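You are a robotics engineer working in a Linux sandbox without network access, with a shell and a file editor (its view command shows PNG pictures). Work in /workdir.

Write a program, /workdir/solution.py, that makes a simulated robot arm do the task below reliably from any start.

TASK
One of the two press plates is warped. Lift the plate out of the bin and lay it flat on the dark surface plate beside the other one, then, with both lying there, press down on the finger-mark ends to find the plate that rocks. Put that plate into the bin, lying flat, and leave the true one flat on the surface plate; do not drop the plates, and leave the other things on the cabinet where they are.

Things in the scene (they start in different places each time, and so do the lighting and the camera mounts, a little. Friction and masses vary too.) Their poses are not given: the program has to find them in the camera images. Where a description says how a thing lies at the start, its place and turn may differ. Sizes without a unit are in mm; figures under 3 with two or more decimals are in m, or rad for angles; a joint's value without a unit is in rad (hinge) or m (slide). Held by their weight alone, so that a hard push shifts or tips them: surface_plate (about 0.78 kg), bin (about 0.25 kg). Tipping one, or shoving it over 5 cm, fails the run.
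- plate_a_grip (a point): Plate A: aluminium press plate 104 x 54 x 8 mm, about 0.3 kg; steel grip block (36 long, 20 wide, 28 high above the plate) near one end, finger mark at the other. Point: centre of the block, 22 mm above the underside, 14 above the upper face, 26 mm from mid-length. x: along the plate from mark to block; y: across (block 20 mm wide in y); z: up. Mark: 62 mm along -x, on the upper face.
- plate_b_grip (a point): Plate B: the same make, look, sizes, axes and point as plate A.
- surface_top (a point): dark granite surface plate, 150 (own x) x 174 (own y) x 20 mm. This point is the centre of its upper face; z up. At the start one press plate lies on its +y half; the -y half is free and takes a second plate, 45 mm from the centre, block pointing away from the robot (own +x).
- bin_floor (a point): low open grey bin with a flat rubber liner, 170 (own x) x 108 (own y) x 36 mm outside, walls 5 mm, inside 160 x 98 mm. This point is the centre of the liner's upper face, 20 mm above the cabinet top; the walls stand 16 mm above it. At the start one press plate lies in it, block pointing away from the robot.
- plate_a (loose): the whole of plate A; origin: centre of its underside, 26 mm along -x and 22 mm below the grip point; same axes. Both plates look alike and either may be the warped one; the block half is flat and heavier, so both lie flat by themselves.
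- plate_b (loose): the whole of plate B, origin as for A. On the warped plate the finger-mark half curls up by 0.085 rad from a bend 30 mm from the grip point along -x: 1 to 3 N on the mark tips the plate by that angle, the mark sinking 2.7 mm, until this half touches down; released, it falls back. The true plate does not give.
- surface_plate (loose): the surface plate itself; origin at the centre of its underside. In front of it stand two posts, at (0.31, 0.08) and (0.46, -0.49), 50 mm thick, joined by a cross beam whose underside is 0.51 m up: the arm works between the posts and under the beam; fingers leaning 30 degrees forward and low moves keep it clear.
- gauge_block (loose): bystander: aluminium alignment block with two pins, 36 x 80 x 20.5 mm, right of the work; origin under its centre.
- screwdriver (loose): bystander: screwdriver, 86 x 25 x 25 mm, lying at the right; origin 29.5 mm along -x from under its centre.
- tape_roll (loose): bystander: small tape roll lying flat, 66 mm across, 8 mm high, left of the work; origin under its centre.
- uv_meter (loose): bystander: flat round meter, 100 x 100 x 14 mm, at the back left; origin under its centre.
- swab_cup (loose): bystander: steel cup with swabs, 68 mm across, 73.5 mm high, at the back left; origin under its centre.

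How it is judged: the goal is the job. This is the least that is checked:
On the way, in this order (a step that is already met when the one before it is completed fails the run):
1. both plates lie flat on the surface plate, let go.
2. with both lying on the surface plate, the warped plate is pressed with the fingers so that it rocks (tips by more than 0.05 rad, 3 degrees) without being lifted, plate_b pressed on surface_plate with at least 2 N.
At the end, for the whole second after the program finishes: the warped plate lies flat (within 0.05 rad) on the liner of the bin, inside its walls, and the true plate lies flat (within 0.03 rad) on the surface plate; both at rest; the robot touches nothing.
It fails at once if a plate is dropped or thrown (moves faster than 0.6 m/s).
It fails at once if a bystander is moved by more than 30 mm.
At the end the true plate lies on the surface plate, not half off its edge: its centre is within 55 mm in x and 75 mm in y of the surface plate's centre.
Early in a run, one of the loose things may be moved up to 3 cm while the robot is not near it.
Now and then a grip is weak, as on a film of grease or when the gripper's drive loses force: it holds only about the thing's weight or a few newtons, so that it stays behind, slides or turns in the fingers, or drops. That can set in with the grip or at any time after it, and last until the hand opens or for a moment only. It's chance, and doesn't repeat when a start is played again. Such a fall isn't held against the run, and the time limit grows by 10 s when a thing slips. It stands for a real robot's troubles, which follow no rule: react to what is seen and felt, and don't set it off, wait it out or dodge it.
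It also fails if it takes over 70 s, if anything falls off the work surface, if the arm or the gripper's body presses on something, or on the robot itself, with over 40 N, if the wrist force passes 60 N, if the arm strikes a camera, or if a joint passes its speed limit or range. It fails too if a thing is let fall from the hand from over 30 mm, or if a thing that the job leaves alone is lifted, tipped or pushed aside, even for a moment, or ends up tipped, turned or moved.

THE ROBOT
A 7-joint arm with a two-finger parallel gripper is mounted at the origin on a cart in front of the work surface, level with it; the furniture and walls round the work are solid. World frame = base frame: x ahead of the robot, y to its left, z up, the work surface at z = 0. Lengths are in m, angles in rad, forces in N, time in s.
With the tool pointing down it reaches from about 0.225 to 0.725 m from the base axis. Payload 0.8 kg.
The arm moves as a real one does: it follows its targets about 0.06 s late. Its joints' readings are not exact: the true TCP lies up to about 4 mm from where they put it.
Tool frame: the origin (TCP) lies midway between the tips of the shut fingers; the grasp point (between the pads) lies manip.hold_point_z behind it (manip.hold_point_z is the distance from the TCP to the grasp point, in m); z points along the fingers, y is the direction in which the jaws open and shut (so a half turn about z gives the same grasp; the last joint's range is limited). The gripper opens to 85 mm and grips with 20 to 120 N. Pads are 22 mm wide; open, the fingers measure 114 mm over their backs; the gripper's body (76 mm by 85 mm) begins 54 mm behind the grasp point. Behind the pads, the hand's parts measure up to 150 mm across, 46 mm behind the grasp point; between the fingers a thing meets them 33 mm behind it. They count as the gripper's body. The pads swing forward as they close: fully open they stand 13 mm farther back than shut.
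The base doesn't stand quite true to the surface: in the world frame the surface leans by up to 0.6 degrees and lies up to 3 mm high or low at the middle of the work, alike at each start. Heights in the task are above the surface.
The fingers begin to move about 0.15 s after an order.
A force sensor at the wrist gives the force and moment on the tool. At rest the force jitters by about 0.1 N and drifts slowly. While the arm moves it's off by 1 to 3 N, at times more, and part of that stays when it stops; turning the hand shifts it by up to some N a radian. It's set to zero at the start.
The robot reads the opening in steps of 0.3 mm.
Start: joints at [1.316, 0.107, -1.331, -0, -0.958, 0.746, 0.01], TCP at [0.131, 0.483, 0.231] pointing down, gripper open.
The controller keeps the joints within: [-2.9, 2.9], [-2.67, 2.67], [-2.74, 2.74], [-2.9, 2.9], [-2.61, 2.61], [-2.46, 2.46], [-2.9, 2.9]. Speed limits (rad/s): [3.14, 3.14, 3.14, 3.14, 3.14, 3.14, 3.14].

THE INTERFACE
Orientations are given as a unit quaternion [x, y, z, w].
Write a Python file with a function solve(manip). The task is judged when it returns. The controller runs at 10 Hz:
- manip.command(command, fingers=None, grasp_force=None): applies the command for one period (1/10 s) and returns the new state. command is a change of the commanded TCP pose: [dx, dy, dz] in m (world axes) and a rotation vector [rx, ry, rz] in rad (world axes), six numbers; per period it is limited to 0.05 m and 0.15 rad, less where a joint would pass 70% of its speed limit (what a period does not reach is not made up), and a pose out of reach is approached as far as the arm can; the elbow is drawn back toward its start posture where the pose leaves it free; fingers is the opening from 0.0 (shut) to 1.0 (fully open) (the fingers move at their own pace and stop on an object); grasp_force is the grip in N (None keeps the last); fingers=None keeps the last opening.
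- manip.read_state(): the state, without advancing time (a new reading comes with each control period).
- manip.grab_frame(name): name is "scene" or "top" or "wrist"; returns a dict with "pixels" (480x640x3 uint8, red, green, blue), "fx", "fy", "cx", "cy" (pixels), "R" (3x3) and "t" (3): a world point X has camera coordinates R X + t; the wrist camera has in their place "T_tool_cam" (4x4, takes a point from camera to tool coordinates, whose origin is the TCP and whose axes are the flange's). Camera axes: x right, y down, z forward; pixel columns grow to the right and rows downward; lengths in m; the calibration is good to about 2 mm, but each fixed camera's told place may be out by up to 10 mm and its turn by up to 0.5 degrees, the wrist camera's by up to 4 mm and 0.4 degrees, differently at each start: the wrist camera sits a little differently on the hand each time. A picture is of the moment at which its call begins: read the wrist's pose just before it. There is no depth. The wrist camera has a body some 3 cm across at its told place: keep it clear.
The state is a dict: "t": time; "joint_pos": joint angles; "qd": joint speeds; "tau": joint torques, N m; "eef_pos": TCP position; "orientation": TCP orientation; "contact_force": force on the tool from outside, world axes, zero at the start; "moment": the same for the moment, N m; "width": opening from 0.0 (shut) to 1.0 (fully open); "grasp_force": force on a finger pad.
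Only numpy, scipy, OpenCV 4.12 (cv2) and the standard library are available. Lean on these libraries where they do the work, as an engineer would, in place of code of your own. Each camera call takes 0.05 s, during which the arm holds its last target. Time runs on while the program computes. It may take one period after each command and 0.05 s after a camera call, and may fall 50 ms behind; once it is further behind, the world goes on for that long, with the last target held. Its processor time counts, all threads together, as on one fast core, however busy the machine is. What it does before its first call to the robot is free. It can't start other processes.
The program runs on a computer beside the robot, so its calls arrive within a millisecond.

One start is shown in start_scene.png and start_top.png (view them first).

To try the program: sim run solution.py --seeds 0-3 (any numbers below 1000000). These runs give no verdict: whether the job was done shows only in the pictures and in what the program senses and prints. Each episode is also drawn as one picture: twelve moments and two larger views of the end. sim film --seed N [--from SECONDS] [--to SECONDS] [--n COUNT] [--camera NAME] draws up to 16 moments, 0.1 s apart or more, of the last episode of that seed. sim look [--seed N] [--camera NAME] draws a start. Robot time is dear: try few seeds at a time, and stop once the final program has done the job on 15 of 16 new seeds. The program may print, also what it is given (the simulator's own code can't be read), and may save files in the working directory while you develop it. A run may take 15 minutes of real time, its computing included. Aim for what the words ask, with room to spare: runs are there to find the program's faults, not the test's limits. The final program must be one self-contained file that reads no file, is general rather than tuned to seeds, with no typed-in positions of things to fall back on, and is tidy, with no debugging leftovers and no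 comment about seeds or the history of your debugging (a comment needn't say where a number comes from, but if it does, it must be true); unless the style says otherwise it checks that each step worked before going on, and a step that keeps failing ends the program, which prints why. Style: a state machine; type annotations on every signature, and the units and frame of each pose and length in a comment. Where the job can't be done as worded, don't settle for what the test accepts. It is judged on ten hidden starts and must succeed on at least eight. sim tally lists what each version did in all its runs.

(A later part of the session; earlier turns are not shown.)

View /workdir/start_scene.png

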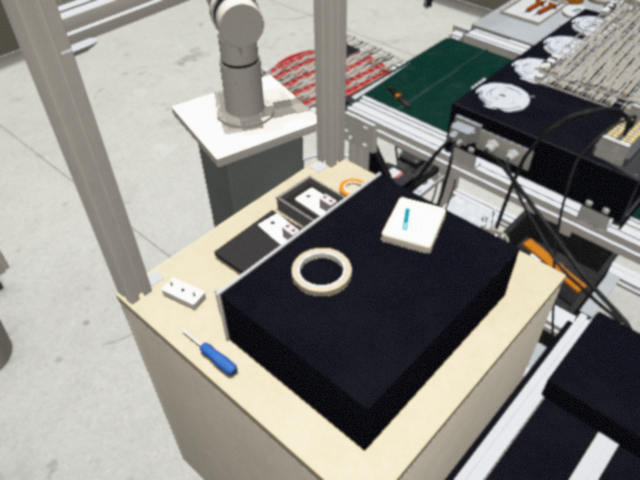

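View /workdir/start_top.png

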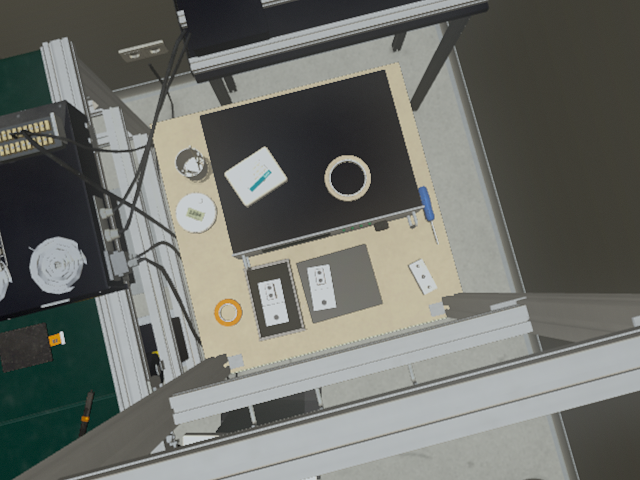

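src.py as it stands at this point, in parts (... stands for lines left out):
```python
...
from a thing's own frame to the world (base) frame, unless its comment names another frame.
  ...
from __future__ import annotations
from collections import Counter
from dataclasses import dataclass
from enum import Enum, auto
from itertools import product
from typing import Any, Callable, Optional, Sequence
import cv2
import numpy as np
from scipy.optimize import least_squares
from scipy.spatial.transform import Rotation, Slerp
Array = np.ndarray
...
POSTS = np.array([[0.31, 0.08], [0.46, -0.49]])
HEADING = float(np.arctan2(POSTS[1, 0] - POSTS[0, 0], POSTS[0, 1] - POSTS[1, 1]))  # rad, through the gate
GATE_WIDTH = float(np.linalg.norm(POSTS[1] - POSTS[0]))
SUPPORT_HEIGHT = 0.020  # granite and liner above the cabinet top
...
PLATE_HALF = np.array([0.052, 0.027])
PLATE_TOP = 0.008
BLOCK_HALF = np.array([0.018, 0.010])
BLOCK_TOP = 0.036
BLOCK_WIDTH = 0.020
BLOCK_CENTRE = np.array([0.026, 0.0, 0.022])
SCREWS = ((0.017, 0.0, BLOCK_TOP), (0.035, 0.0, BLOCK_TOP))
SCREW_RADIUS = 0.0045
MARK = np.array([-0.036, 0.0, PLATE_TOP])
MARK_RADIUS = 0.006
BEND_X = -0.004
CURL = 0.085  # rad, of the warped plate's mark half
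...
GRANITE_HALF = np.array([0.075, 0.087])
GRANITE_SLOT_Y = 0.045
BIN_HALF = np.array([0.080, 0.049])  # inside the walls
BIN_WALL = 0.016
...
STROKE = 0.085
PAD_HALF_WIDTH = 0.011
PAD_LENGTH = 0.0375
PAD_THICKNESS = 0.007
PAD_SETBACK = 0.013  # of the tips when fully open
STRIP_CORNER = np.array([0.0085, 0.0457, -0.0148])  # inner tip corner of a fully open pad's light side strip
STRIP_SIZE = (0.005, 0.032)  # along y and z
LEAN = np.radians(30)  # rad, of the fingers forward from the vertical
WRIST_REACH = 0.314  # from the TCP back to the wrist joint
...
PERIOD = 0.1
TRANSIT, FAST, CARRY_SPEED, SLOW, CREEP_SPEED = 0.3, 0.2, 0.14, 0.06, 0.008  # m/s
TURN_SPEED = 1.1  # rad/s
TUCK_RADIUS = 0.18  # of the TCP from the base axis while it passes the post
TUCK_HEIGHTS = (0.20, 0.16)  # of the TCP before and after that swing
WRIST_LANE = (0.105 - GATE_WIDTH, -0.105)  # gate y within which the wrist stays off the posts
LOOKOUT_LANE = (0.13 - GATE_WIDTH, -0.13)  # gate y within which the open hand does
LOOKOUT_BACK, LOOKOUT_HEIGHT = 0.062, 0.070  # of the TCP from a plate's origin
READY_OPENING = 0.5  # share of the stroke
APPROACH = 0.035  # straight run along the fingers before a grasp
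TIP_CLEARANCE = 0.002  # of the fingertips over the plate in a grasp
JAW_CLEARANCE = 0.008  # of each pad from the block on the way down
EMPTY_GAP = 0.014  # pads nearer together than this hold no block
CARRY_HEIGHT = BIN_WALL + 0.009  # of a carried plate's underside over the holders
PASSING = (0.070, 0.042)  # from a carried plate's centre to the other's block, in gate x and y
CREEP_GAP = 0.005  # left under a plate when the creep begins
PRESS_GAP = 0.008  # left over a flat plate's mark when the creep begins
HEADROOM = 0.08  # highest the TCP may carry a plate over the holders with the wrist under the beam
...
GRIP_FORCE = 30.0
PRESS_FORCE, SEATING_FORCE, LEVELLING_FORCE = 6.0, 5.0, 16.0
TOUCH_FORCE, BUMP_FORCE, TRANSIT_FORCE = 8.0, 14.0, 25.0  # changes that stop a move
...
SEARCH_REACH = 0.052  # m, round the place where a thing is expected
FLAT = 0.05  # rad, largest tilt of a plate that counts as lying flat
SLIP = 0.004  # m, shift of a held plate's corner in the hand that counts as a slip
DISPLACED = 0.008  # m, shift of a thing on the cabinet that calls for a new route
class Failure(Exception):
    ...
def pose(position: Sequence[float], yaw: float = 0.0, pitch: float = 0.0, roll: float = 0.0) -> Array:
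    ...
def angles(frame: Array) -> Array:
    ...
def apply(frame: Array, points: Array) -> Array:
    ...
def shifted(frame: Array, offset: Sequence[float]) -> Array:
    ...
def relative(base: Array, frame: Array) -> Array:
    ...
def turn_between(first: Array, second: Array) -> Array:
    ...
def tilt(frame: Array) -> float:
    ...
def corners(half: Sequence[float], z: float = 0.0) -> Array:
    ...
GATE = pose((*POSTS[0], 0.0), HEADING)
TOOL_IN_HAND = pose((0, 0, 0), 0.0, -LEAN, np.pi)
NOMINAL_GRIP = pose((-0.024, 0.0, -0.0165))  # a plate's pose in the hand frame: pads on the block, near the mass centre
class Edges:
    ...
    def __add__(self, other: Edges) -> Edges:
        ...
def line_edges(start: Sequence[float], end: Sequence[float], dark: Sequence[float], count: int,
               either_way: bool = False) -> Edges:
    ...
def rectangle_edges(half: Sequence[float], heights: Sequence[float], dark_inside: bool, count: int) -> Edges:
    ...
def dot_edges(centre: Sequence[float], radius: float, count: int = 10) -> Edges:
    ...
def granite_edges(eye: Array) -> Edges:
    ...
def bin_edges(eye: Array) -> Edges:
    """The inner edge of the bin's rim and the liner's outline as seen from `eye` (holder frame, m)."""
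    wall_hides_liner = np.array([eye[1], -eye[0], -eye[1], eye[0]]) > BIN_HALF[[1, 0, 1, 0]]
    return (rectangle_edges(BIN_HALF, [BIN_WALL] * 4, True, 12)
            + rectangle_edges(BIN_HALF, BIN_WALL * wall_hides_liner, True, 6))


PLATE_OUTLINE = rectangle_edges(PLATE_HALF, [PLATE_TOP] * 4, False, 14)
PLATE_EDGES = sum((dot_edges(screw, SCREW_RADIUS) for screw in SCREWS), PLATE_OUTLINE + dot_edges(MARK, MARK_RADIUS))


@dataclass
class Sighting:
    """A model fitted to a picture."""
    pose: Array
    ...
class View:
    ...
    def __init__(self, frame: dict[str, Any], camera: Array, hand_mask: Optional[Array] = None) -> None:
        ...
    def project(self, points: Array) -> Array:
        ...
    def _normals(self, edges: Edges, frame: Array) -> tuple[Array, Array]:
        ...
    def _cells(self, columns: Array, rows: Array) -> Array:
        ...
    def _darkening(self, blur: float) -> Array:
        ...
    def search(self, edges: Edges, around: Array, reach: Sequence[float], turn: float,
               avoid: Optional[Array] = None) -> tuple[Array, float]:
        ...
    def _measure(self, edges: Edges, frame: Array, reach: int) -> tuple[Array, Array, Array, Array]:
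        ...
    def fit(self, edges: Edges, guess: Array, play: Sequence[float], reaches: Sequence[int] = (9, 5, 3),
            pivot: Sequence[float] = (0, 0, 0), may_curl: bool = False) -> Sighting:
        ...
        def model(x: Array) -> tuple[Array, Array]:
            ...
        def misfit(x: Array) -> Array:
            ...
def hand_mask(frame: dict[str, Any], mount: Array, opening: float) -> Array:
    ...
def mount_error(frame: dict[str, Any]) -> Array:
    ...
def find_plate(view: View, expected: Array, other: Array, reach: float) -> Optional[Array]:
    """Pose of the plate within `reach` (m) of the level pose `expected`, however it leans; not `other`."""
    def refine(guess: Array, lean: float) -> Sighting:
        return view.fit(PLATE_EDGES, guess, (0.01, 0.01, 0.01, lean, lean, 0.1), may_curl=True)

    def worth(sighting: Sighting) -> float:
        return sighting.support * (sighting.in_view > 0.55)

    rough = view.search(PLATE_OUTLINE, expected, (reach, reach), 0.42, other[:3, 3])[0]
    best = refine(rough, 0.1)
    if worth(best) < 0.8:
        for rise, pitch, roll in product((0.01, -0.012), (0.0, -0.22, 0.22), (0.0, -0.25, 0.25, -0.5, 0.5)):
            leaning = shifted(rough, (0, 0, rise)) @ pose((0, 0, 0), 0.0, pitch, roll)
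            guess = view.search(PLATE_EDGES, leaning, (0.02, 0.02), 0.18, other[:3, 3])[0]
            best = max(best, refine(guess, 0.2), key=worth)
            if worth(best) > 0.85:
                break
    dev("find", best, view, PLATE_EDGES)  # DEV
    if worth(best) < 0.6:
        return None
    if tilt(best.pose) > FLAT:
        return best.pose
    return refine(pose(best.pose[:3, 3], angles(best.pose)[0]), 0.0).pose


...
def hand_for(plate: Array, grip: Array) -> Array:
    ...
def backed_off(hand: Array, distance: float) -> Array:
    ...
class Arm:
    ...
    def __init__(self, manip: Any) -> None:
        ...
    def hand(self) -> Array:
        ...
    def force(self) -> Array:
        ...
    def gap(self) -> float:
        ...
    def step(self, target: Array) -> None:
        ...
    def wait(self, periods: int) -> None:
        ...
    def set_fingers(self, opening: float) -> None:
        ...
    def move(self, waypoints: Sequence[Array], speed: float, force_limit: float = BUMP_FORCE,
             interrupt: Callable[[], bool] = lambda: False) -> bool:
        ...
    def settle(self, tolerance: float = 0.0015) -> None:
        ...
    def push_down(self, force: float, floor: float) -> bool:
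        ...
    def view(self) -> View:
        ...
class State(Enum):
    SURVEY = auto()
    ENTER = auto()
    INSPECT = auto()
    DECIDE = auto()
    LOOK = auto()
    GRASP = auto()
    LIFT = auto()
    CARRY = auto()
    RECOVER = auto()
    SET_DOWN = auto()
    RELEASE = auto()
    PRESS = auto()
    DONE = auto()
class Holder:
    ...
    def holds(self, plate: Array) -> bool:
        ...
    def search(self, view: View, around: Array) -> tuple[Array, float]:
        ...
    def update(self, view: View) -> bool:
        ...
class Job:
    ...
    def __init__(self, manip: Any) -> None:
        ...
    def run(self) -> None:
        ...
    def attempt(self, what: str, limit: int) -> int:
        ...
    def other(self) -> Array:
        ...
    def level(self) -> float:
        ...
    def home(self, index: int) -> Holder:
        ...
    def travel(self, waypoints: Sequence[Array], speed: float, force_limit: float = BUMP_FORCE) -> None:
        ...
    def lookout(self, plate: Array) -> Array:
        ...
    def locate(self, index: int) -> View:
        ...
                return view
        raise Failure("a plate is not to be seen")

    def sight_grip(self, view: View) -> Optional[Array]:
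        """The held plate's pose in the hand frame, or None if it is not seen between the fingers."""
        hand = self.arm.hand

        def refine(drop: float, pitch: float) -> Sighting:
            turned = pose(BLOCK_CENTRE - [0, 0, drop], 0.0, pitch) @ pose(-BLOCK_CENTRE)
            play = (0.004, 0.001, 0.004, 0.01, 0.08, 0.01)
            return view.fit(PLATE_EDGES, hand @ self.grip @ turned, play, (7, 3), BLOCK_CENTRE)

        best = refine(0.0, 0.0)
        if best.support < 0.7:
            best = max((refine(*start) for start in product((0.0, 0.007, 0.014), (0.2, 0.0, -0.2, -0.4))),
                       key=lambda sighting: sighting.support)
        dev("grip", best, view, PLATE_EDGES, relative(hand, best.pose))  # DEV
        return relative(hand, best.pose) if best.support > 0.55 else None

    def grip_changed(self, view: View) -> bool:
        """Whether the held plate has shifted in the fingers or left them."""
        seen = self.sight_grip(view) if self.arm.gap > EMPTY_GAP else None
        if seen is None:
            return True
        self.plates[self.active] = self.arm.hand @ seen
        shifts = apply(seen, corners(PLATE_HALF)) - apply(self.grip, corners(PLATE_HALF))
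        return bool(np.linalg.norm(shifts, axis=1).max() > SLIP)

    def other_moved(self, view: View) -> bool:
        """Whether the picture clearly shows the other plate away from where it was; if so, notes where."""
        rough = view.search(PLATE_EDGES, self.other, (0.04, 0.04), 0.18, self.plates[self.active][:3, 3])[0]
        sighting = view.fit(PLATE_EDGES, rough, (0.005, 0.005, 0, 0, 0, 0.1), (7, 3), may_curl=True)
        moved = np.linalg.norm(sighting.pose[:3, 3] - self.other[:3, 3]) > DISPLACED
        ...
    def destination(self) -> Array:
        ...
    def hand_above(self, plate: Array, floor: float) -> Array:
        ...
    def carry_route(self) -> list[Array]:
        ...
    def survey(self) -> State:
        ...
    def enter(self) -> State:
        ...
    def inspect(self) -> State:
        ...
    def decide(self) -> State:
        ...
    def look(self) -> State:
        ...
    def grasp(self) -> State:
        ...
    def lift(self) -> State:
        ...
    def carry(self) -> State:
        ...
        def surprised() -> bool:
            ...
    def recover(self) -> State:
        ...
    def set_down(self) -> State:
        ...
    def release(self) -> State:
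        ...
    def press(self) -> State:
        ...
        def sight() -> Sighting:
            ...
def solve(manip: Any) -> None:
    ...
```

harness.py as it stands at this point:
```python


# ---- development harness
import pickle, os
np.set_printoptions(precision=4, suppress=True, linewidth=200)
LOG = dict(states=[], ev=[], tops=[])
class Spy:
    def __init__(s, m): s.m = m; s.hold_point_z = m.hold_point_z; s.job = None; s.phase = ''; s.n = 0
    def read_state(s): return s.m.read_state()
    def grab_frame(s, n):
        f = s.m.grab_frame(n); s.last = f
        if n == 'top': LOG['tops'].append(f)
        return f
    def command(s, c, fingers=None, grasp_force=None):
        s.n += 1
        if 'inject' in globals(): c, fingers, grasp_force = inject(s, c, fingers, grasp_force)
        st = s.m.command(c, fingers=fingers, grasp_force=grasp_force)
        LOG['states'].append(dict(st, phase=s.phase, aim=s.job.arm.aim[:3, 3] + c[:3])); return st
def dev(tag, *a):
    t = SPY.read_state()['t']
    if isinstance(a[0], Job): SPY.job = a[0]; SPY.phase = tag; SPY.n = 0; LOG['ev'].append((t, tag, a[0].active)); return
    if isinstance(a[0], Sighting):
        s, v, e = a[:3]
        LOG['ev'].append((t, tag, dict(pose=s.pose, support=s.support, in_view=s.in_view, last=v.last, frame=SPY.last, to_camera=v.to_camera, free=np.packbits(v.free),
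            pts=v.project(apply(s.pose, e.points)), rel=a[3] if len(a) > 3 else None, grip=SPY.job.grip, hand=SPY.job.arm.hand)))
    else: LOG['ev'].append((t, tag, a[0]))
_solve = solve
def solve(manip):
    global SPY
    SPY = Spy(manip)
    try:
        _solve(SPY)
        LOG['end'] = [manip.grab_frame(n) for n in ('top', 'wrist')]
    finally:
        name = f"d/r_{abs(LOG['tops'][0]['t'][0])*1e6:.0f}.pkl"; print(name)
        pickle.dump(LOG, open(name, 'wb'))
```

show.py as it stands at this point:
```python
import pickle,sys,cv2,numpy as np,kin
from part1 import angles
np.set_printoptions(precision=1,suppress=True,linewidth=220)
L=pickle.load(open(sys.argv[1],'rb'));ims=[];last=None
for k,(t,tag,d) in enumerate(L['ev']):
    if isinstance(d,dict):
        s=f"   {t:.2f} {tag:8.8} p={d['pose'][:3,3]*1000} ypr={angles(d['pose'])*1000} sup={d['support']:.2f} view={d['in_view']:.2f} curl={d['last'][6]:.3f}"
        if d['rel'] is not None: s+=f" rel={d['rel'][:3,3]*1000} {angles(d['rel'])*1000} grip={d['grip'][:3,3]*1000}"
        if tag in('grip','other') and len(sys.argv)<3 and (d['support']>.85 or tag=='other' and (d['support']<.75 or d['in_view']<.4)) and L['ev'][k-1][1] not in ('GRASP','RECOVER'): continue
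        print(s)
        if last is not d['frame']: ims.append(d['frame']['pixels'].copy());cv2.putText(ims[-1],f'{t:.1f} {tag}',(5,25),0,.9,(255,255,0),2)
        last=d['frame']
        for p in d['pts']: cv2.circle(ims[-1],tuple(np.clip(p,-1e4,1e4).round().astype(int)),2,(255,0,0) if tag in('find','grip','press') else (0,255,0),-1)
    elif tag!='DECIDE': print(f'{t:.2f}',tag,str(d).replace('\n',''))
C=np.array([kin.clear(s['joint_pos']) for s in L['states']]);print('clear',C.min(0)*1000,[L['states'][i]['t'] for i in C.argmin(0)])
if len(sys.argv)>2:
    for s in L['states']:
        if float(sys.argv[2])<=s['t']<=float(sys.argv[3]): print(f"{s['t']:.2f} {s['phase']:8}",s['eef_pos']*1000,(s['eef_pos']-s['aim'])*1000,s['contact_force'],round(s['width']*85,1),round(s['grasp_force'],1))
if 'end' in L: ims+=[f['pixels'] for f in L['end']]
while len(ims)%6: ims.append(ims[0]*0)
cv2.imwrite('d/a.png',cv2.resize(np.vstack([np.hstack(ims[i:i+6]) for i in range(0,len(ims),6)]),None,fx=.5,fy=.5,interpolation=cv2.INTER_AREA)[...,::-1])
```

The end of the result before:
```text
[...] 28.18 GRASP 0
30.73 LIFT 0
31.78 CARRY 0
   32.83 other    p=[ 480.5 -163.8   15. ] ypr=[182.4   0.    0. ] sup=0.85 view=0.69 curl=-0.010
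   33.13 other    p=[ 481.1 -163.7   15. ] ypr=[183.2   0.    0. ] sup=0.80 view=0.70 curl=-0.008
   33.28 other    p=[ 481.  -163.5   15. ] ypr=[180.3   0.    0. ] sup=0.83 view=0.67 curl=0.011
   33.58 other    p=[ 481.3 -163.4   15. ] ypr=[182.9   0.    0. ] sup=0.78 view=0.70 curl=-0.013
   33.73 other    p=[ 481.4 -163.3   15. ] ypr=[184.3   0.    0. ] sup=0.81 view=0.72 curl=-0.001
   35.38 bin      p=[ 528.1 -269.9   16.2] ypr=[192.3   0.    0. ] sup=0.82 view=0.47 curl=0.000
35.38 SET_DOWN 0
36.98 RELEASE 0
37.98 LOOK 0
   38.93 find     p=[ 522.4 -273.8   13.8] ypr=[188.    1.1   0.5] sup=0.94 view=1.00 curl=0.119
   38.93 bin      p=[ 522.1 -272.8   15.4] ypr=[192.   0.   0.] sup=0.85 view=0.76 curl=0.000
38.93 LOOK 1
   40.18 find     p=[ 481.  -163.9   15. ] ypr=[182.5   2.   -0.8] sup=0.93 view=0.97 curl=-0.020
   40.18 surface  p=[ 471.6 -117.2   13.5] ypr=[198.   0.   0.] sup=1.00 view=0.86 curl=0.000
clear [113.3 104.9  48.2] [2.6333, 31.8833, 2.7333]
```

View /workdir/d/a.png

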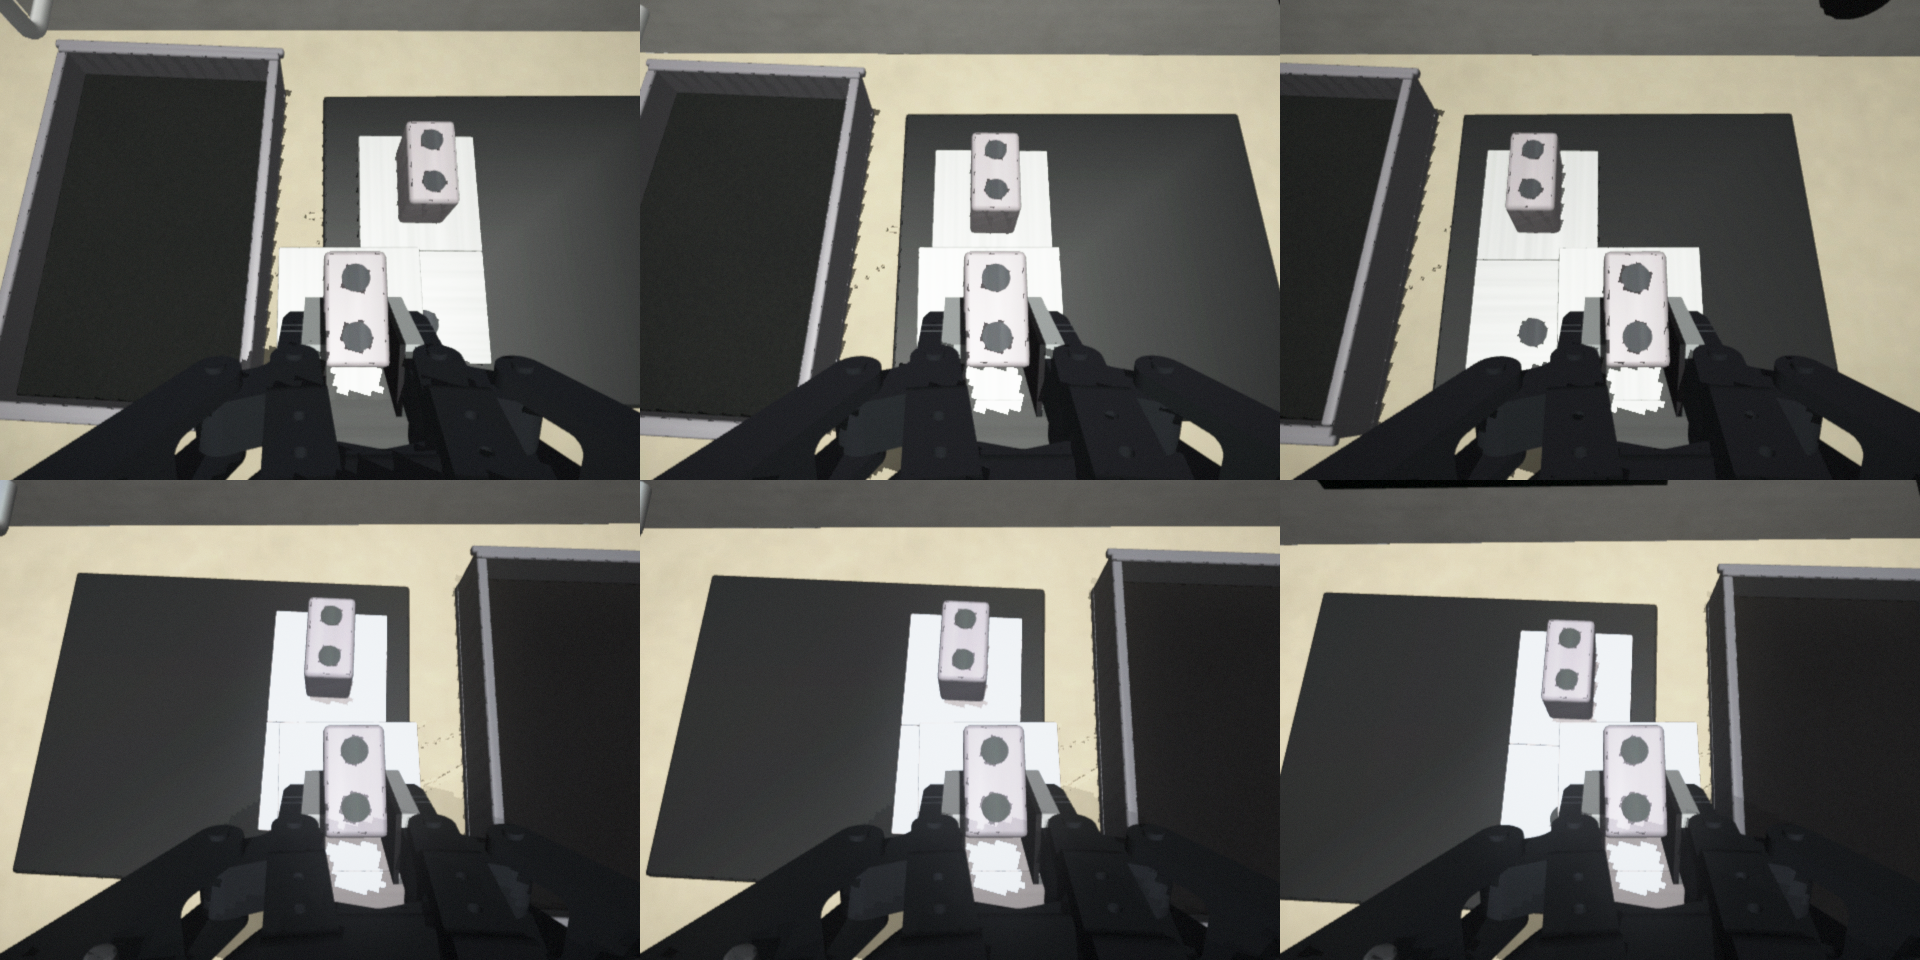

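```bash
cd /workdir; python3 - <<'E'
s=open('src.py').read()
def rep(a,b):
    global s
    assert s.count(a)==1,(a,s.count(a));s=s.replace(a,b)
rep("PLATE_EDGES = sum((dot_edges(screw, SCREW_RADIUS) for screw in SCREWS), PLATE_OUTLINE + dot_edges(MARK, MARK_RADIUS))",
"SCREW_EDGES = dot_edges(SCREWS[0], SCREW_RADIUS) + dot_edges(SCREWS[1], SCREW_RADIUS)\nPLATE_EDGES = PLATE_OUTLINE + SCREW_EDGES + dot_edges(MARK, MARK_RADIUS)")
rep('''        """Whether the held plate has shifted in the fingers or left them."""
        seen = self.sight_grip(view) if self.arm.gap > EMPTY_GAP else None
        if seen is None:
            return True
        self.plates[self.active] = self.arm.hand @ seen
''','''        """Whether the held plate has shifted in the fingers or left them."""
        if self.arm.gap < EMPTY_GAP:
            return True
        # The screws come first: the outline merges with the other plate's while passing over it.
        expected = self.arm.hand @ self.grip
        screws = view.fit(SCREW_EDGES, expected, (0.004, 0.002, 0.004, 0, 0, 0), (5, 3))
        along, _, up = relative(expected, screws.pose)[:3, 3]
        unmoved = screws.support > 0.5 and abs(along) < SLIP / 5 and up > -SLIP / 2
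        seen = self.grip if unmoved else self.sight_grip(view)
        if seen is None:
            return True
        self.plates[self.active] = self.arm.hand @ seen
''')
open('src.py','w').write(s)
h=open('harness.py').read()
h=h.replace("        pickle.dump(LOG,","""        LOG['ev'] = [e for e in LOG['ev'] if e[1] != 'other' or (e[2]['support'] > .75 and e[2]['in_view'] > .4 and e[2]['moved'])]
        for f in [e[2]['frame'] for e in LOG['ev'] if isinstance(e[2], dict)]:
            if f['pixels'].ndim == 3: f['pixels'] = cv2.imencode('.jpg', f['pixels'], [1, 96])[1].ravel()
        pickle.dump(LOG,""").replace("hand=SPY.job.arm.hand","hand=SPY.job.arm.hand, moved=tag == 'other' and np.linalg.norm(s.pose[:3, 3] - SPY.job.other[:3, 3]) > DISPLACED")
h=h.replace('name = f"d/r_{','name = f"d/r{globals().get(\'TAG\',\'\')}_{')
open('harness.py','w').write(h)
h=open('show.py').read()
h=h.replace("ims.append(d['frame']['pixels'].copy())","ims.append(cv2.imdecode(d['frame']['pixels'],1))").replace(" or tag=='other' and (d['support']<.75 or d['in_view']<.4))",")").replace("tag in('grip','other') and","tag=='grip' and")
open('show.py','w').write(h)
E
cat > inj.py <<'E'

DROPPED = {}
def inject(s, c, fingers, force):
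    job = s.job; leg = int(job.warped is not None)
    if s.phase == 'CARRY' and leg not in DROPPED and DROPS[leg] is not None:
        d = abs(relative(job.bin.pose, job.arm.hand @ job.grip)[1, 3])
        if (d > DROPS[leg] - .012 if leg == 0 else d < DROPS[leg] + .012): DROPPED[leg] = 0; print('inject drop at', round(d, 3), s.read_state()['t'])
    if DROPPED.get(leg, 99) < HOLD and s.phase != 'RELEASE':
        DROPPED[leg] += 1; return c, 0.27, force
    if leg in DROPPED: DROPPED[leg] = 99
    return c, fingers, force
E
mk(){ (cat src.py harness.py; echo "TAG='$1'; DROPS=$2; HOLD=$3"; cat inj.py) > dev_$1.py; }
mk A "(0.03,0.075)" 3;  sim run dev_A.py --seeds 0
```

```text
seed 0: ran (46.64 s, 0.44 s of it while the program computed)
  peaks (forces smoothed over 0.04 s; joint_speed as a share of its limit): {'wrist_N': 14.33, 'joint_speed': 0.47}
  printed:
    inject drop at 0.021 11.9667
    Interrupted with the plate in the fingers.
    Interrupted with the plate in the fingers.
    Pressed, the plate from the surface plate tips by -0.001 rad.
    Pressed, the plate from the bin tips by 0.085 rad.
    The plate that came from the bin is the warped one.
    inject drop at 0.077 32.0667
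    The plate is not seen in the fingers; lowering the hand where it is.
    Done: the warped plate lies in the bin and the true one on the surface plate.
    d/rA_129614.pkl
seed 0 drawn, picture: /workdir/pics/film_28_0.png
1 run
```

```bash
cd /workdir; python3 show.py d/rA_129614.pkl 11.8 16 | awk '!/grip /|| ($1>11.8&&$1<14)||($1>32&&$1<33)' | cut -c1-190; python3 show.py d/rA_129614.pkl 32 35.5 | grep -E '^[0-9.]+ [A-Z_]+ +\['; python3 show.py d/rA_129614.pkl >/dev/null
```

View /workdir/d/a.png

```text
0.00 SURVEY 1
0.12 ENTER 1
4.92 mount [[-1.3  1.5  0.3] [-1.2  1.5 -0.8] [-1.2  1.5  0.2] [-1.2  1.5 -0.2]]
4.92 INSPECT 1
   6.27 find     p=[ 477.6 -100.3   15.3] ypr=[254.9   3.    3.6] sup=0.94 view=1.00 curl=-0.024
   6.27 surface  p=[ 481.7 -147.7   13.9] ypr=[195.6   0.    0. ] sup=1.00 view=0.64 curl=0.000
   7.92 find     p=[ 521.3 -298.3   14. ] ypr=[338.9   1.9   5.8] sup=0.93 view=0.99 curl=0.125
   7.92 bin      p=[ 528.2 -298.7   15.4] ypr=[282.   0.   0.] sup=0.75 view=0.67 curl=0.000
7.92 GRASP 1
10.47 LIFT 1
11.52 CARRY 1
   12.27 grip     p=[ 508.8 -256.3   31.3] ypr=[256.1  12.3  -1.3] sup=0.74 view=0.44 curl=0.000 rel=[-26.   -0.6 -25.1] [-13.2  16.5   8.5] grip=[-24.2   0.6 -14.3]
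12.27 RECOVER 1
   12.42 grip     p=[ 505.2 -242.    29.9] ypr=[306.6  -4.9   2.3] sup=0.71 view=0.44 curl=0.000 rel=[-25.5   1.7 -26.2] [38.5 -3.3  4.8] grip=[-24.2   0.6 -14.3]
12.42 CARRY 1
   12.72 grip     p=[ 503.8 -242.5   31.9] ypr=[298.5  -5.4   6.8] sup=0.55 view=0.47 curl=0.000 rel=[-23.1   1.2 -26. ] [ 35.6 -11.2   5.2] grip=[-25.5   1.7 -26.2]
12.72 RECOVER 1
   12.87 grip     p=[ 506.6 -244.6   42. ] ypr=[294.1  -7.   -2.1] sup=0.62 view=0.47 curl=0.000 rel=[-23.3   1.2 -24.9] [31.8 -7.3  4.3] grip=[-25.5   1.7 -26.2]
12.87 CARRY 1
   13.92 surface  p=[ 481.9 -147.1   14.7] ypr=[196.8   0.    0. ] sup=0.96 view=0.43 curl=0.000
13.92 SET_DOWN 1
15.02 RELEASE 1
15.92 LOOK 1
   16.87 find     p=[ 492.8 -196.3   13.8] ypr=[149.7   2.3   4.3] sup=0.93 view=0.99 curl=0.110
   16.87 surface  p=[ 481.4 -147.6   13.8] ypr=[196.2   0.    0. ] sup=0.96 view=0.86 curl=0.000
16.87 LOOK 0
   17.92 find     p=[ 477.6 -100.3   15.1] ypr=[254.4   2.9   3.6] sup=0.94 view=0.98 curl=-0.024
   17.92 surface  p=[ 481.7 -147.8   13.8] ypr=[195.5   0.    0. ] sup=0.97 view=0.68 curl=0.000
17.92 PRESS 0
   19.37 press    p=[ 477.9 -100.1   15.1] ypr=[254.8   1.9   1.5] sup=0.89 view=0.64 curl=-0.010
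   21.12 press    p=[ 479.7 -100.3   15.1] ypr=[270.2   2.5   2. ] sup=0.89 view=0.65 curl=-0.019
22.52 PRESS 1
   24.37 press    p=[ 492.6 -196.    15.2] ypr=[150.8   2.8   2.7] sup=0.89 view=0.64 curl=0.026
   26.02 press    p=[ 495.4 -196.3   15.5] ypr=[164.7 -82.3   3.3] sup=0.89 view=0.65 curl=0.051
27.32 LOOK 1
   28.07 find     p=[ 492.3 -196.9   13.9] ypr=[107.6   3.4   3.6] sup=0.93 view=0.97 curl=0.111
   28.07 surface  p=[ 481.5 -147.6   13.8] ypr=[195.9   0.    0. ] sup=0.98 view=0.91 curl=0.000
28.07 GRASP 1
30.42 LIFT 1
31.47 CARRY 1
   32.37 grip     p=[ 510.6 -253.7   31.4] ypr=[214.9   1.7  34.2] sup=0.92 view=0.43 curl=0.000 rel=[-26.2   0.7 -23.3] [ 9.1  2.1 39.5] grip=[-23.7   0.6 -13.3]
32.42 RECOVER 1
   32.57 grip     p=[ 513.6 -265.9   28.8] ypr=[242.9  -9.8  -9.3] sup=0.51 view=0.41 curl=0.000 rel=[-27.6  -1.6 -26.6] [30.7 -6.4  0.2] grip=[-23.7   0.6 -13.3]
32.57 SET_DOWN 1
33.37 RELEASE 1
34.27 LOOK 1
   35.64 find     p=[ 512.8 -261.7   28. ] ypr=[229.1  11.7 445.3] sup=0.73 view=0.98 curl=0.157
   35.64 bin      p=[ 528.4 -298.3   14.9] ypr=[282.5   0.    0. ] sup=0.65 view=0.83 curl=0.000
35.64 GRASP 1
38.29 LIFT 1
39.49 CARRY 1
   40.24 bin      p=[ 527.7 -295.2   15.9] ypr=[285.5   0.    0. ] sup=0.68 view=0.43 curl=0.000
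40.24 SET_DOWN 1
41.54 RELEASE 1
42.54 LOOK 1
   43.49 find     p=[ 528.  -296.8   15.6] ypr=[296.9   4.3   4.8] sup=0.80 view=1.00 curl=0.050
   43.49 bin      p=[ 528.3 -296.3   15.2] ypr=[285.7   0.    0. ] sup=0.71 view=0.71 curl=0.000
43.49 LOOK 0
   45.24 find     p=[ 477.6 -100.6   15.2] ypr=[256.9   3.1   3. ] sup=0.94 view=0.98 curl=-0.024
   45.24 surface  p=[ 481.7 -147.8   13.8] ypr=[195.4   0.    0. ] sup=0.97 view=0.68 curl=0.000
clear [ 89.5 101.6  48.2] [36.3417, 14.0167, 2.7167]
11.92 CARRY    [ 539.3 -273.8   54.3] [ 2.5 -8.8 -0.4] [ 5.6 -7.  -0.5] 19.2 32.9
12.07 CARRY    [ 535.7 -259.9   54.4] [ 2.6 -7.7 -0.3] [ 5.3 -6.7 -1.1] 19.2 32.9
12.22 CARRY    [ 533.6 -248.6   56.5] [ 4.2 -9.3  1.8] [ 5.  -7.   2.7] 22.9 0.3
12.37 RECOVER  [ 530.2 -236.9   56.2] [0.9 2.4 1.5] [ 3.6 -2.1  2.6] 22.9 0.2
12.52 CARRY    [ 530.1 -238.9   56.5] [ 0.8  0.4 -2.5] [ 4.7 -3.   2.8] 22.9 0.2
12.67 CARRY    [ 526.6 -237.7   57.7] [-2.5  0.9 -9. ] [ 3.6 -4.5 -1.7] 19.8 30.0
12.82 RECOVER  [ 529.3 -239.6   66.9] [ 0.2 -1.1  0.2] [ 5.1 -4.9  1.2] 19.8 30.1
12.97 CARRY    [ 527.8 -236.9   65.4] [-0.1 -2.4 -1.2] [ 4.  -4.5 -0.2] 19.8 29.9
13.12 CARRY    [ 527.9 -234.    67.2] [ 2.6 -7.7  0.8] [ 4.3 -6.7 -0.1] 19.8 30.1
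13.27 CARRY    [ 523.5 -221.9   65.5] [ 2.1 -8.1 -0.7] [ 4.2 -7.2 -1.4] 19.8 30.1
13.42 CARRY    [ 520.  -209.2   65.7] [ 2.4 -7.7 -0.2] [ 4.9 -7.3 -0.9] 19.8 30.2
13.57 CARRY    [ 516.4 -197.2   65.4] [ 1.4 -4.  -0.3] [ 4.1 -6.2 -1.1] 19.8 30.0
13.72 CARRY    [ 514.5 -190.7   65.4] [ 0.8 -1.5 -0.2] [ 4.3 -4.7 -0.6] 19.8 30.0
13.87 CARRY    [ 513.5 -188.4   65.1] [-0.3  0.8 -0.5] [ 3.9 -4.   0.1] 19.8 29.9
14.02 SET_DOWN [ 513.7 -188.5   65.3] [-0.1  0.7  1.4] [ 3.9 -3.5  0.7] 19.8 30.0
14.12 SET_DOWN [ 514.  -189.9   63. ] [ 0.3 -0.8  2.4] [ 4.3 -4.9  0.6] 19.8 30.0
14.22 SET_DOWN [ 513.8 -188.8   58.5] [0.  0.3 2.8] [ 4.1 -4.3  0.3] 19.8 30.0
14.32 SET_DOWN [ 513.2 -188.7   52.5] [-0.5  0.5  1.9] [ 3.7 -4.3  0.3] 19.8 30.0
14.42 SET_DOWN [ 513.  -188.5   47.7] [-0.7  0.6  0.4] [ 4.1 -4.3 -0.2] 19.8 30.0
14.52 SET_DOWN [ 513.2 -188.7   45.3] [-0.5  0.4 -0.3] [ 3.7 -4.2  0.6] 19.8 29.8
14.62 SET_DOWN [ 513.9 -189.2   45.4] [ 0.2 -0.  -0.2] [ 4.2 -4.5  0.8] 19.8 29.8
14.72 SET_DOWN [ 514.  -189.3   45.3] [ 0.3 -0.1  0.5] [ 3.9 -4.4  1.2] 19.8 29.8
14.82 SET_DOWN [ 514.4 -189.4   45.1] [ 0.7 -0.3  1.1] [ 3.3 -4.2  3.3] 19.8 29.3
14.92 SET_DOWN [ 514.9 -189.7   45. ] [ 1.2 -0.5  1.8] [ 3.1 -4.4  5.5] 19.8 28.8
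15.02 SET_DOWN [ 515.5 -189.9   44.9] [ 1.8 -0.8  2.5] [ 2.3 -4.1  8.2] 19.8 28.2
15.12 RELEASE  [ 515.8 -190.1   44.8] [ 2.1 -1.   2.4] [ 2.2 -4.   9.8] 19.8 27.8
15.22 RELEASE  [ 515.6 -190.8   43.9] [ 1.9 -1.6  1.5] [ 5.3 -4.7  4. ] 25.7 0.0
15.32 RELEASE  [ 513.5 -188.8   41.2] [-0.2  0.4 -1.2] [ 4.2 -3.9  2.9] 40.6 0.0
15.42 RELEASE  [ 514.  -189.8   41.9] [ 0.3 -0.6 -0.5] [ 3.9 -5.   3.5] 42.4 0.0
15.52 RELEASE  [ 513.1 -188.7   41.1] [-0.6  0.4 -1.4] [ 3.4 -4.5  2.9] 42.4 0.0
15.62 RELEASE  [ 512.1 -189.    42.6] [ 1.2  0.6 -4.8] [ 5.2 -4.6  2.8] 42.4 0.0
15.72 RELEASE  [ 507.4 -189.1   49.6] [ 2.2  1.4 -7.8] [ 4.4 -4.   2.8] 42.4 0.0
15.82 RELEASE  [ 502.9 -191.1   61.8] [ 3.4  0.3 -5.5] [ 4.4 -4.5  3.5] 42.4 0.0
15.92 RELEASE  [ 499.2 -192.6   71.2] [ 2.6 -0.8 -1.1] [ 4.7 -4.3  3.4] 42.4 0.0
32.02 CARRY    [ 526.3 -223.    53.3] [-3.   8.3 -0.4] [ 3.4 -0.8  1.6] 19.2 32.5
32.17 CARRY    [ 530.3 -235.4   52.9] [-3.4  8.1 -0.7] [ 2.7 -1.   1.8] 19.2 32.5
32.32 CARRY    [ 536.4 -248.9   54.8] [-1.7  6.9  1.1] [ 3.9 -2.6  3.1] 22.9 0.0
32.52 RECOVER  [ 540.2 -258.3   55.5] [ 2.1 -2.5  1.8] [ 5.1 -4.2  4.4] 22.9 0.6
32.67 SET_DOWN [ 539.6 -258.3   55.1] [ 1.5 -2.5  3.1] [ 4.2 -5.9  4.3] 22.9 1.1
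32.77 SET_DOWN [ 540.5 -258.9   55. ] [ 2.4 -3.1  6.3] [ 2.2 -6.  10.8] 20.7 28.9
32.87 SET_DOWN [ 543.1 -260.2   54.3] [ 5.1 -4.3 10.6] [ 2.  -6.3 17.5] 20.7 32.0
32.97 SET_DOWN [ 544.3 -259.9   53.3] [ 1.2  0.3 -0.9] [ 6.6 -5.6  8.7] 19.2 29.1
33.07 SET_DOWN [ 543.2 -258.7   53.4] [ 0.1  1.4 -0.9] [ 3.7 -4.8  5.3] 19.2 29.2
33.17 SET_DOWN [ 543.2 -258.8   53.4] [ 0.   1.4 -0.1] [ 4.4 -4.8  5.1] 19.2 29.2
33.27 SET_DOWN [ 543.2 -258.8   53.3] [0.1 1.4 0.6] [ 3.1 -4.6  7.7] 19.2 29.9
33.37 SET_DOWN [ 543.4 -258.9   53.2] [0.2 1.3 1.4] [ 1.9 -4.  11. ] 19.2 30.8
33.47 RELEASE  [ 543.5 -259.    53.2] [0.4 1.2 1.4] [ 1.8 -3.7 12. ] 19.2 31.1
33.57 RELEASE  [ 543.2 -259.3   51.8] [ 0.   0.8 -0.1] [ 5.6 -5.8  2.8] 25.1 0.6
33.67 RELEASE  [ 541.6 -258.2   49.4] [-1.6  2.  -2.4] [ 4.  -4.5  2.6] 39.9 0.3
33.77 RELEASE  [ 542.4 -258.8   50.5] [-0.8  1.4 -1.4] [ 4.4 -4.2  3.6] 42.4 0.0
33.87 RELEASE  [ 542.  -258.8   49.9] [-1.2  1.3 -1.9] [ 3.8 -4.2  3.4] 42.4 0.0
33.97 RELEASE  [ 541.3 -258.8   50.7] [ 0.2  1.8 -4.6] [ 4.3 -4.2  2.4] 42.4 0.3
34.07 RELEASE  [ 539.1 -260.2   56.6] [ 1.9  1.1 -5.4] [ 4.  -3.9  2.5] 42.4 0.0
34.17 RELEASE  [ 536.5 -262.7   66.2] [ 3.2 -0.7 -2.6] [ 3.9 -4.7  3.4] 42.4 0.0
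34.27 RELEASE  [ 533.  -263.2   71.8] [ 1.7 -0.8 -0.4] [ 4.1 -4.4  3.6] 42.4 0.0
34.37 LOOK     [ 529.3 -262.8   73.3] [3.4 0.1 0.3] [ 4.5 -4.1  3.9] 42.4 0.0
34.47 LOOK     [ 520.2 -262.9   72.7] [ 5.   0.8 -2.1] [ 4.6 -3.7  2.7] 42.4 0.0
34.57 LOOK     [ 507.  -264.    74.9] [ 8.   1.2 -2.5] [ 3.6 -3.4  3.3] 42.4 0.0
34.67 LOOK     [ 490.7 -266.6   78.2] [ 7.8  0.  -1.9] [ 4.2 -3.9  4. ] 42.4 0.0
34.77 LOOK     [ 474.5 -268.    81. ] [ 7.7  0.  -1.7] [ 4.4 -3.3  3.4] 42.4 0.0
34.87 LOOK     [ 460.5 -269.9   83.5] [ 4.5 -0.9 -0.9] [ 3.4 -3.2  3.3] 42.4 0.0
34.97 LOOK     [ 452.6 -270.3   84.9] [ 1.9 -0.8 -0.4] [ 3.5 -4.3  3. ] 42.4 0.0
35.07 LOOK     [ 449.9 -270.1   85.1] [-0.7 -0.7 -0.2] [ 3.6 -4.   3.1] 42.4 0.0
35.17 LOOK     [ 450.1 -269.4   85.2] [-0.5  0.1 -0.1] [ 3.6 -3.5  3.1] 42.4 0.0
35.27 LOOK     [ 450.2 -269.5   85.2] [-0.5  0.  -0.1] [ 3.7 -3.8  3.3] 42.4 0.0
```

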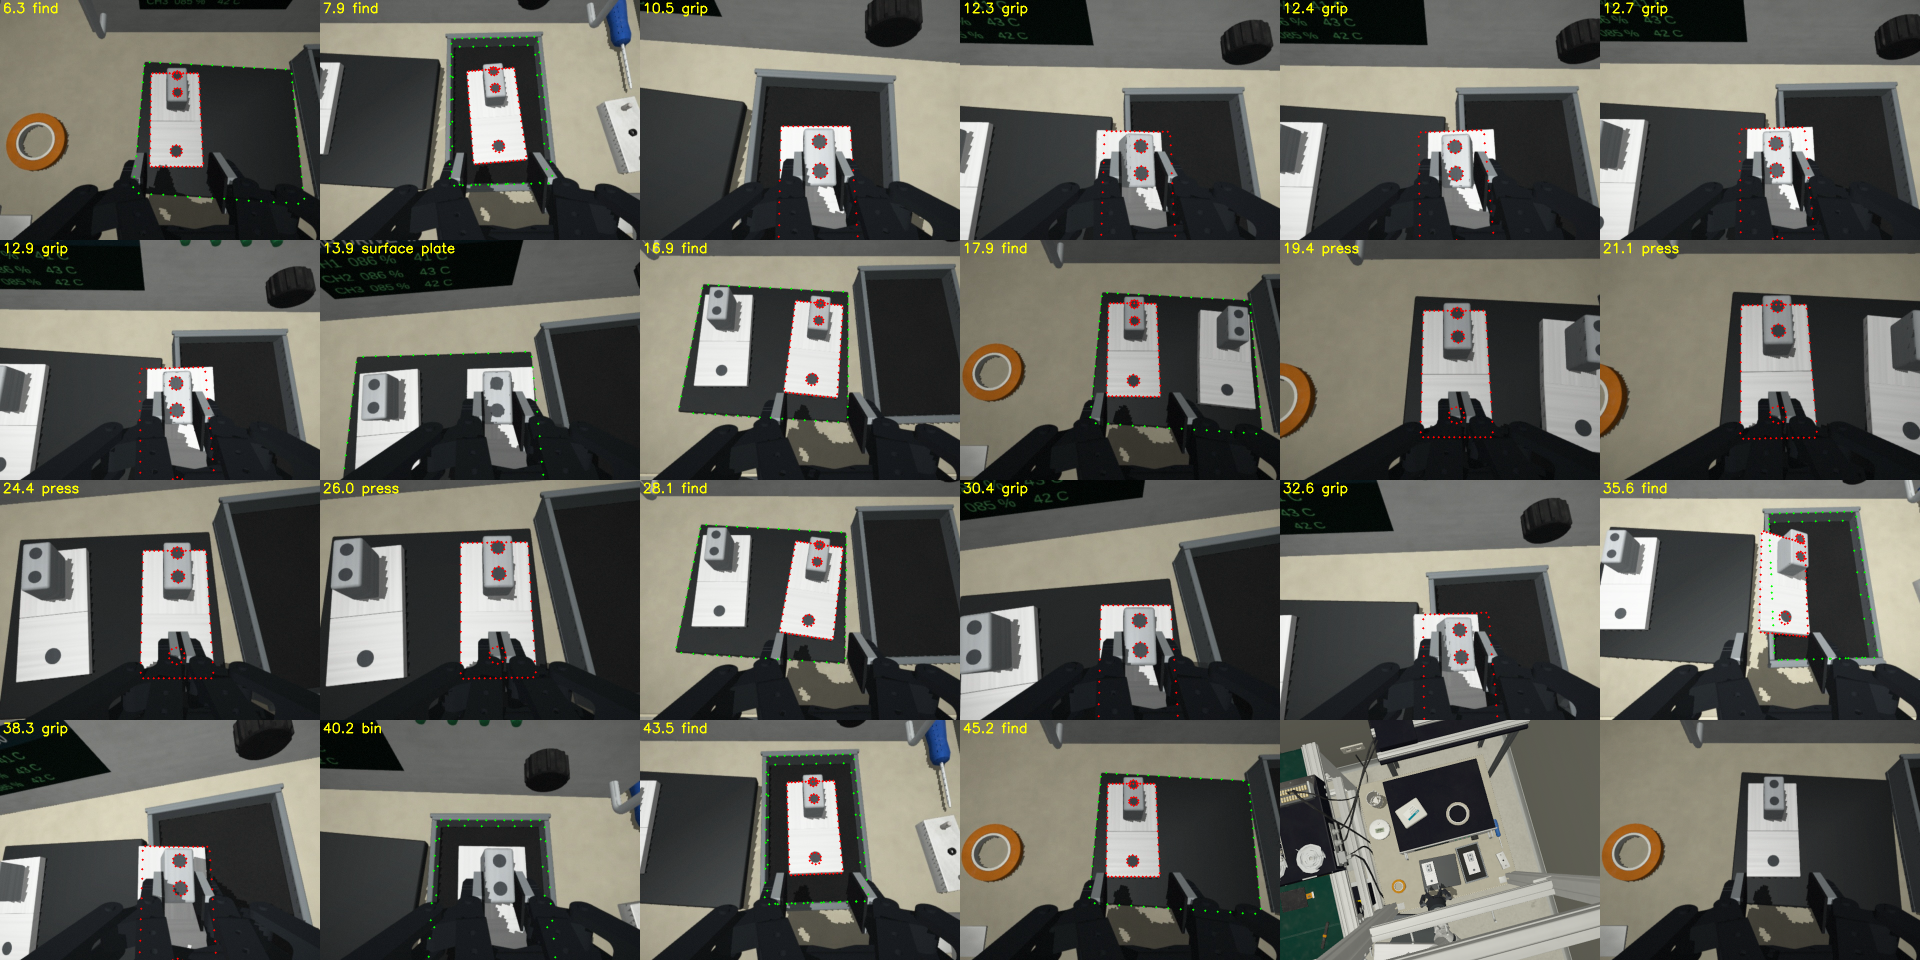

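```bash
cd /workdir; python3 - <<'E'
s=open('src.py').read()
def rep(a,b):
    global s
    assert s.count(a)==1,(a,s.count(a));s=s.replace(a,b)
def between(a,b,new):
    global s
    i=s.index(a);j=s.index(b,i);s=s[:i]+new+s[j:]
between("    rough = view.search(PLATE_OUTLINE, expected","    dev(\"find\"",'''    def sight(rise: float, pitch: float, roll: float) -> Sighting:
        around = shifted(expected, (0, 0, rise)) @ pose((0, 0, 0), 0.0, pitch, roll)
        return refine(view.search(PLATE_EDGES, around, (reach, reach), 0.42, other[:3, 3])[0], 0.15)

    best = sight(0.0, 0.0, 0.0)
    for start in product((0.01, -0.012), (0.0, -0.22, 0.22), (0.0, -0.25, 0.25, -0.5, 0.5)):
        if worth(best) > 0.8:
            break
        best = max(best, sight(*start), key=worth)
''')
between("        def refine(drop: float","        dev(\"grip\"",'''        def refine(drop: float, pitch: float, roll: float) -> Sighting:
            turned = pose(BLOCK_CENTRE - [0, 0, drop], 0.0, pitch, roll) @ pose(-BLOCK_CENTRE)
            play = (0.004, 0.002, 0.004, 0.08, 0.08, 0.03)
            return view.fit(PLATE_EDGES, hand @ self.grip @ turned, play, pivot=BLOCK_CENTRE)

        best = refine(0.0, 0.0, 0.0)
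        for start in product((0.0, 0.01), (0.0, -0.2, -0.4, 0.2), (0.0, -0.15, 0.15)):
            if best.support > 0.8:
                break
            best = max(best, refine(*start), key=lambda sighting: sighting.support)
''')
open('src.py','w').write(s)
E
cat > mk.sh <<'E'
(cat src.py harness.py; echo "TAG='$1'; DROPS=$2; HOLD=$3"; cat inj.py) > dev_$1.py
E
sh mk.sh B "(0.11,None)" 50; sh mk.sh C "(0.10,0.13)" 50;  sim run dev_B.py --seeds 1; sim run dev_C.py --seeds 7
```

```text
seed 1: ran (24.81 s, 4.31 s of it while the program computed)
  peaks (forces smoothed over 0.04 s; joint_speed as a share of its limit): {'wrist_N': 7.2, 'joint_speed': 0.49}
  printed:
    inject drop at 0.108 12.8083
    The plate is not seen in the fingers; lowering the hand where it is.
    Stopped: a plate is not to be seen.
    d/rB_130914.pkl
seed 1 drawn, picture: /workdir/pics/film_29_1.png
1 run
seed 7: ran (34.19 s, 5.24 s of it while the program computed)
  peaks (forces smoothed over 0.04 s; joint_speed as a share of its limit): {'wrist_N': 18.28, 'joint_speed': 0.41}
  printed:
    inject drop at 0.095 12.9083
    Interrupted with the plate in the fingers.
    Interrupted with the plate in the fingers.
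    Interrupted with the plate in the fingers.
    Interrupted with the plate in the fingers.
    Stopped: a plate is not to be seen.
    d/rC_158487.pkl
seed 7 drawn, picture: /workdir/pics/film_30_7.png
1 run
```

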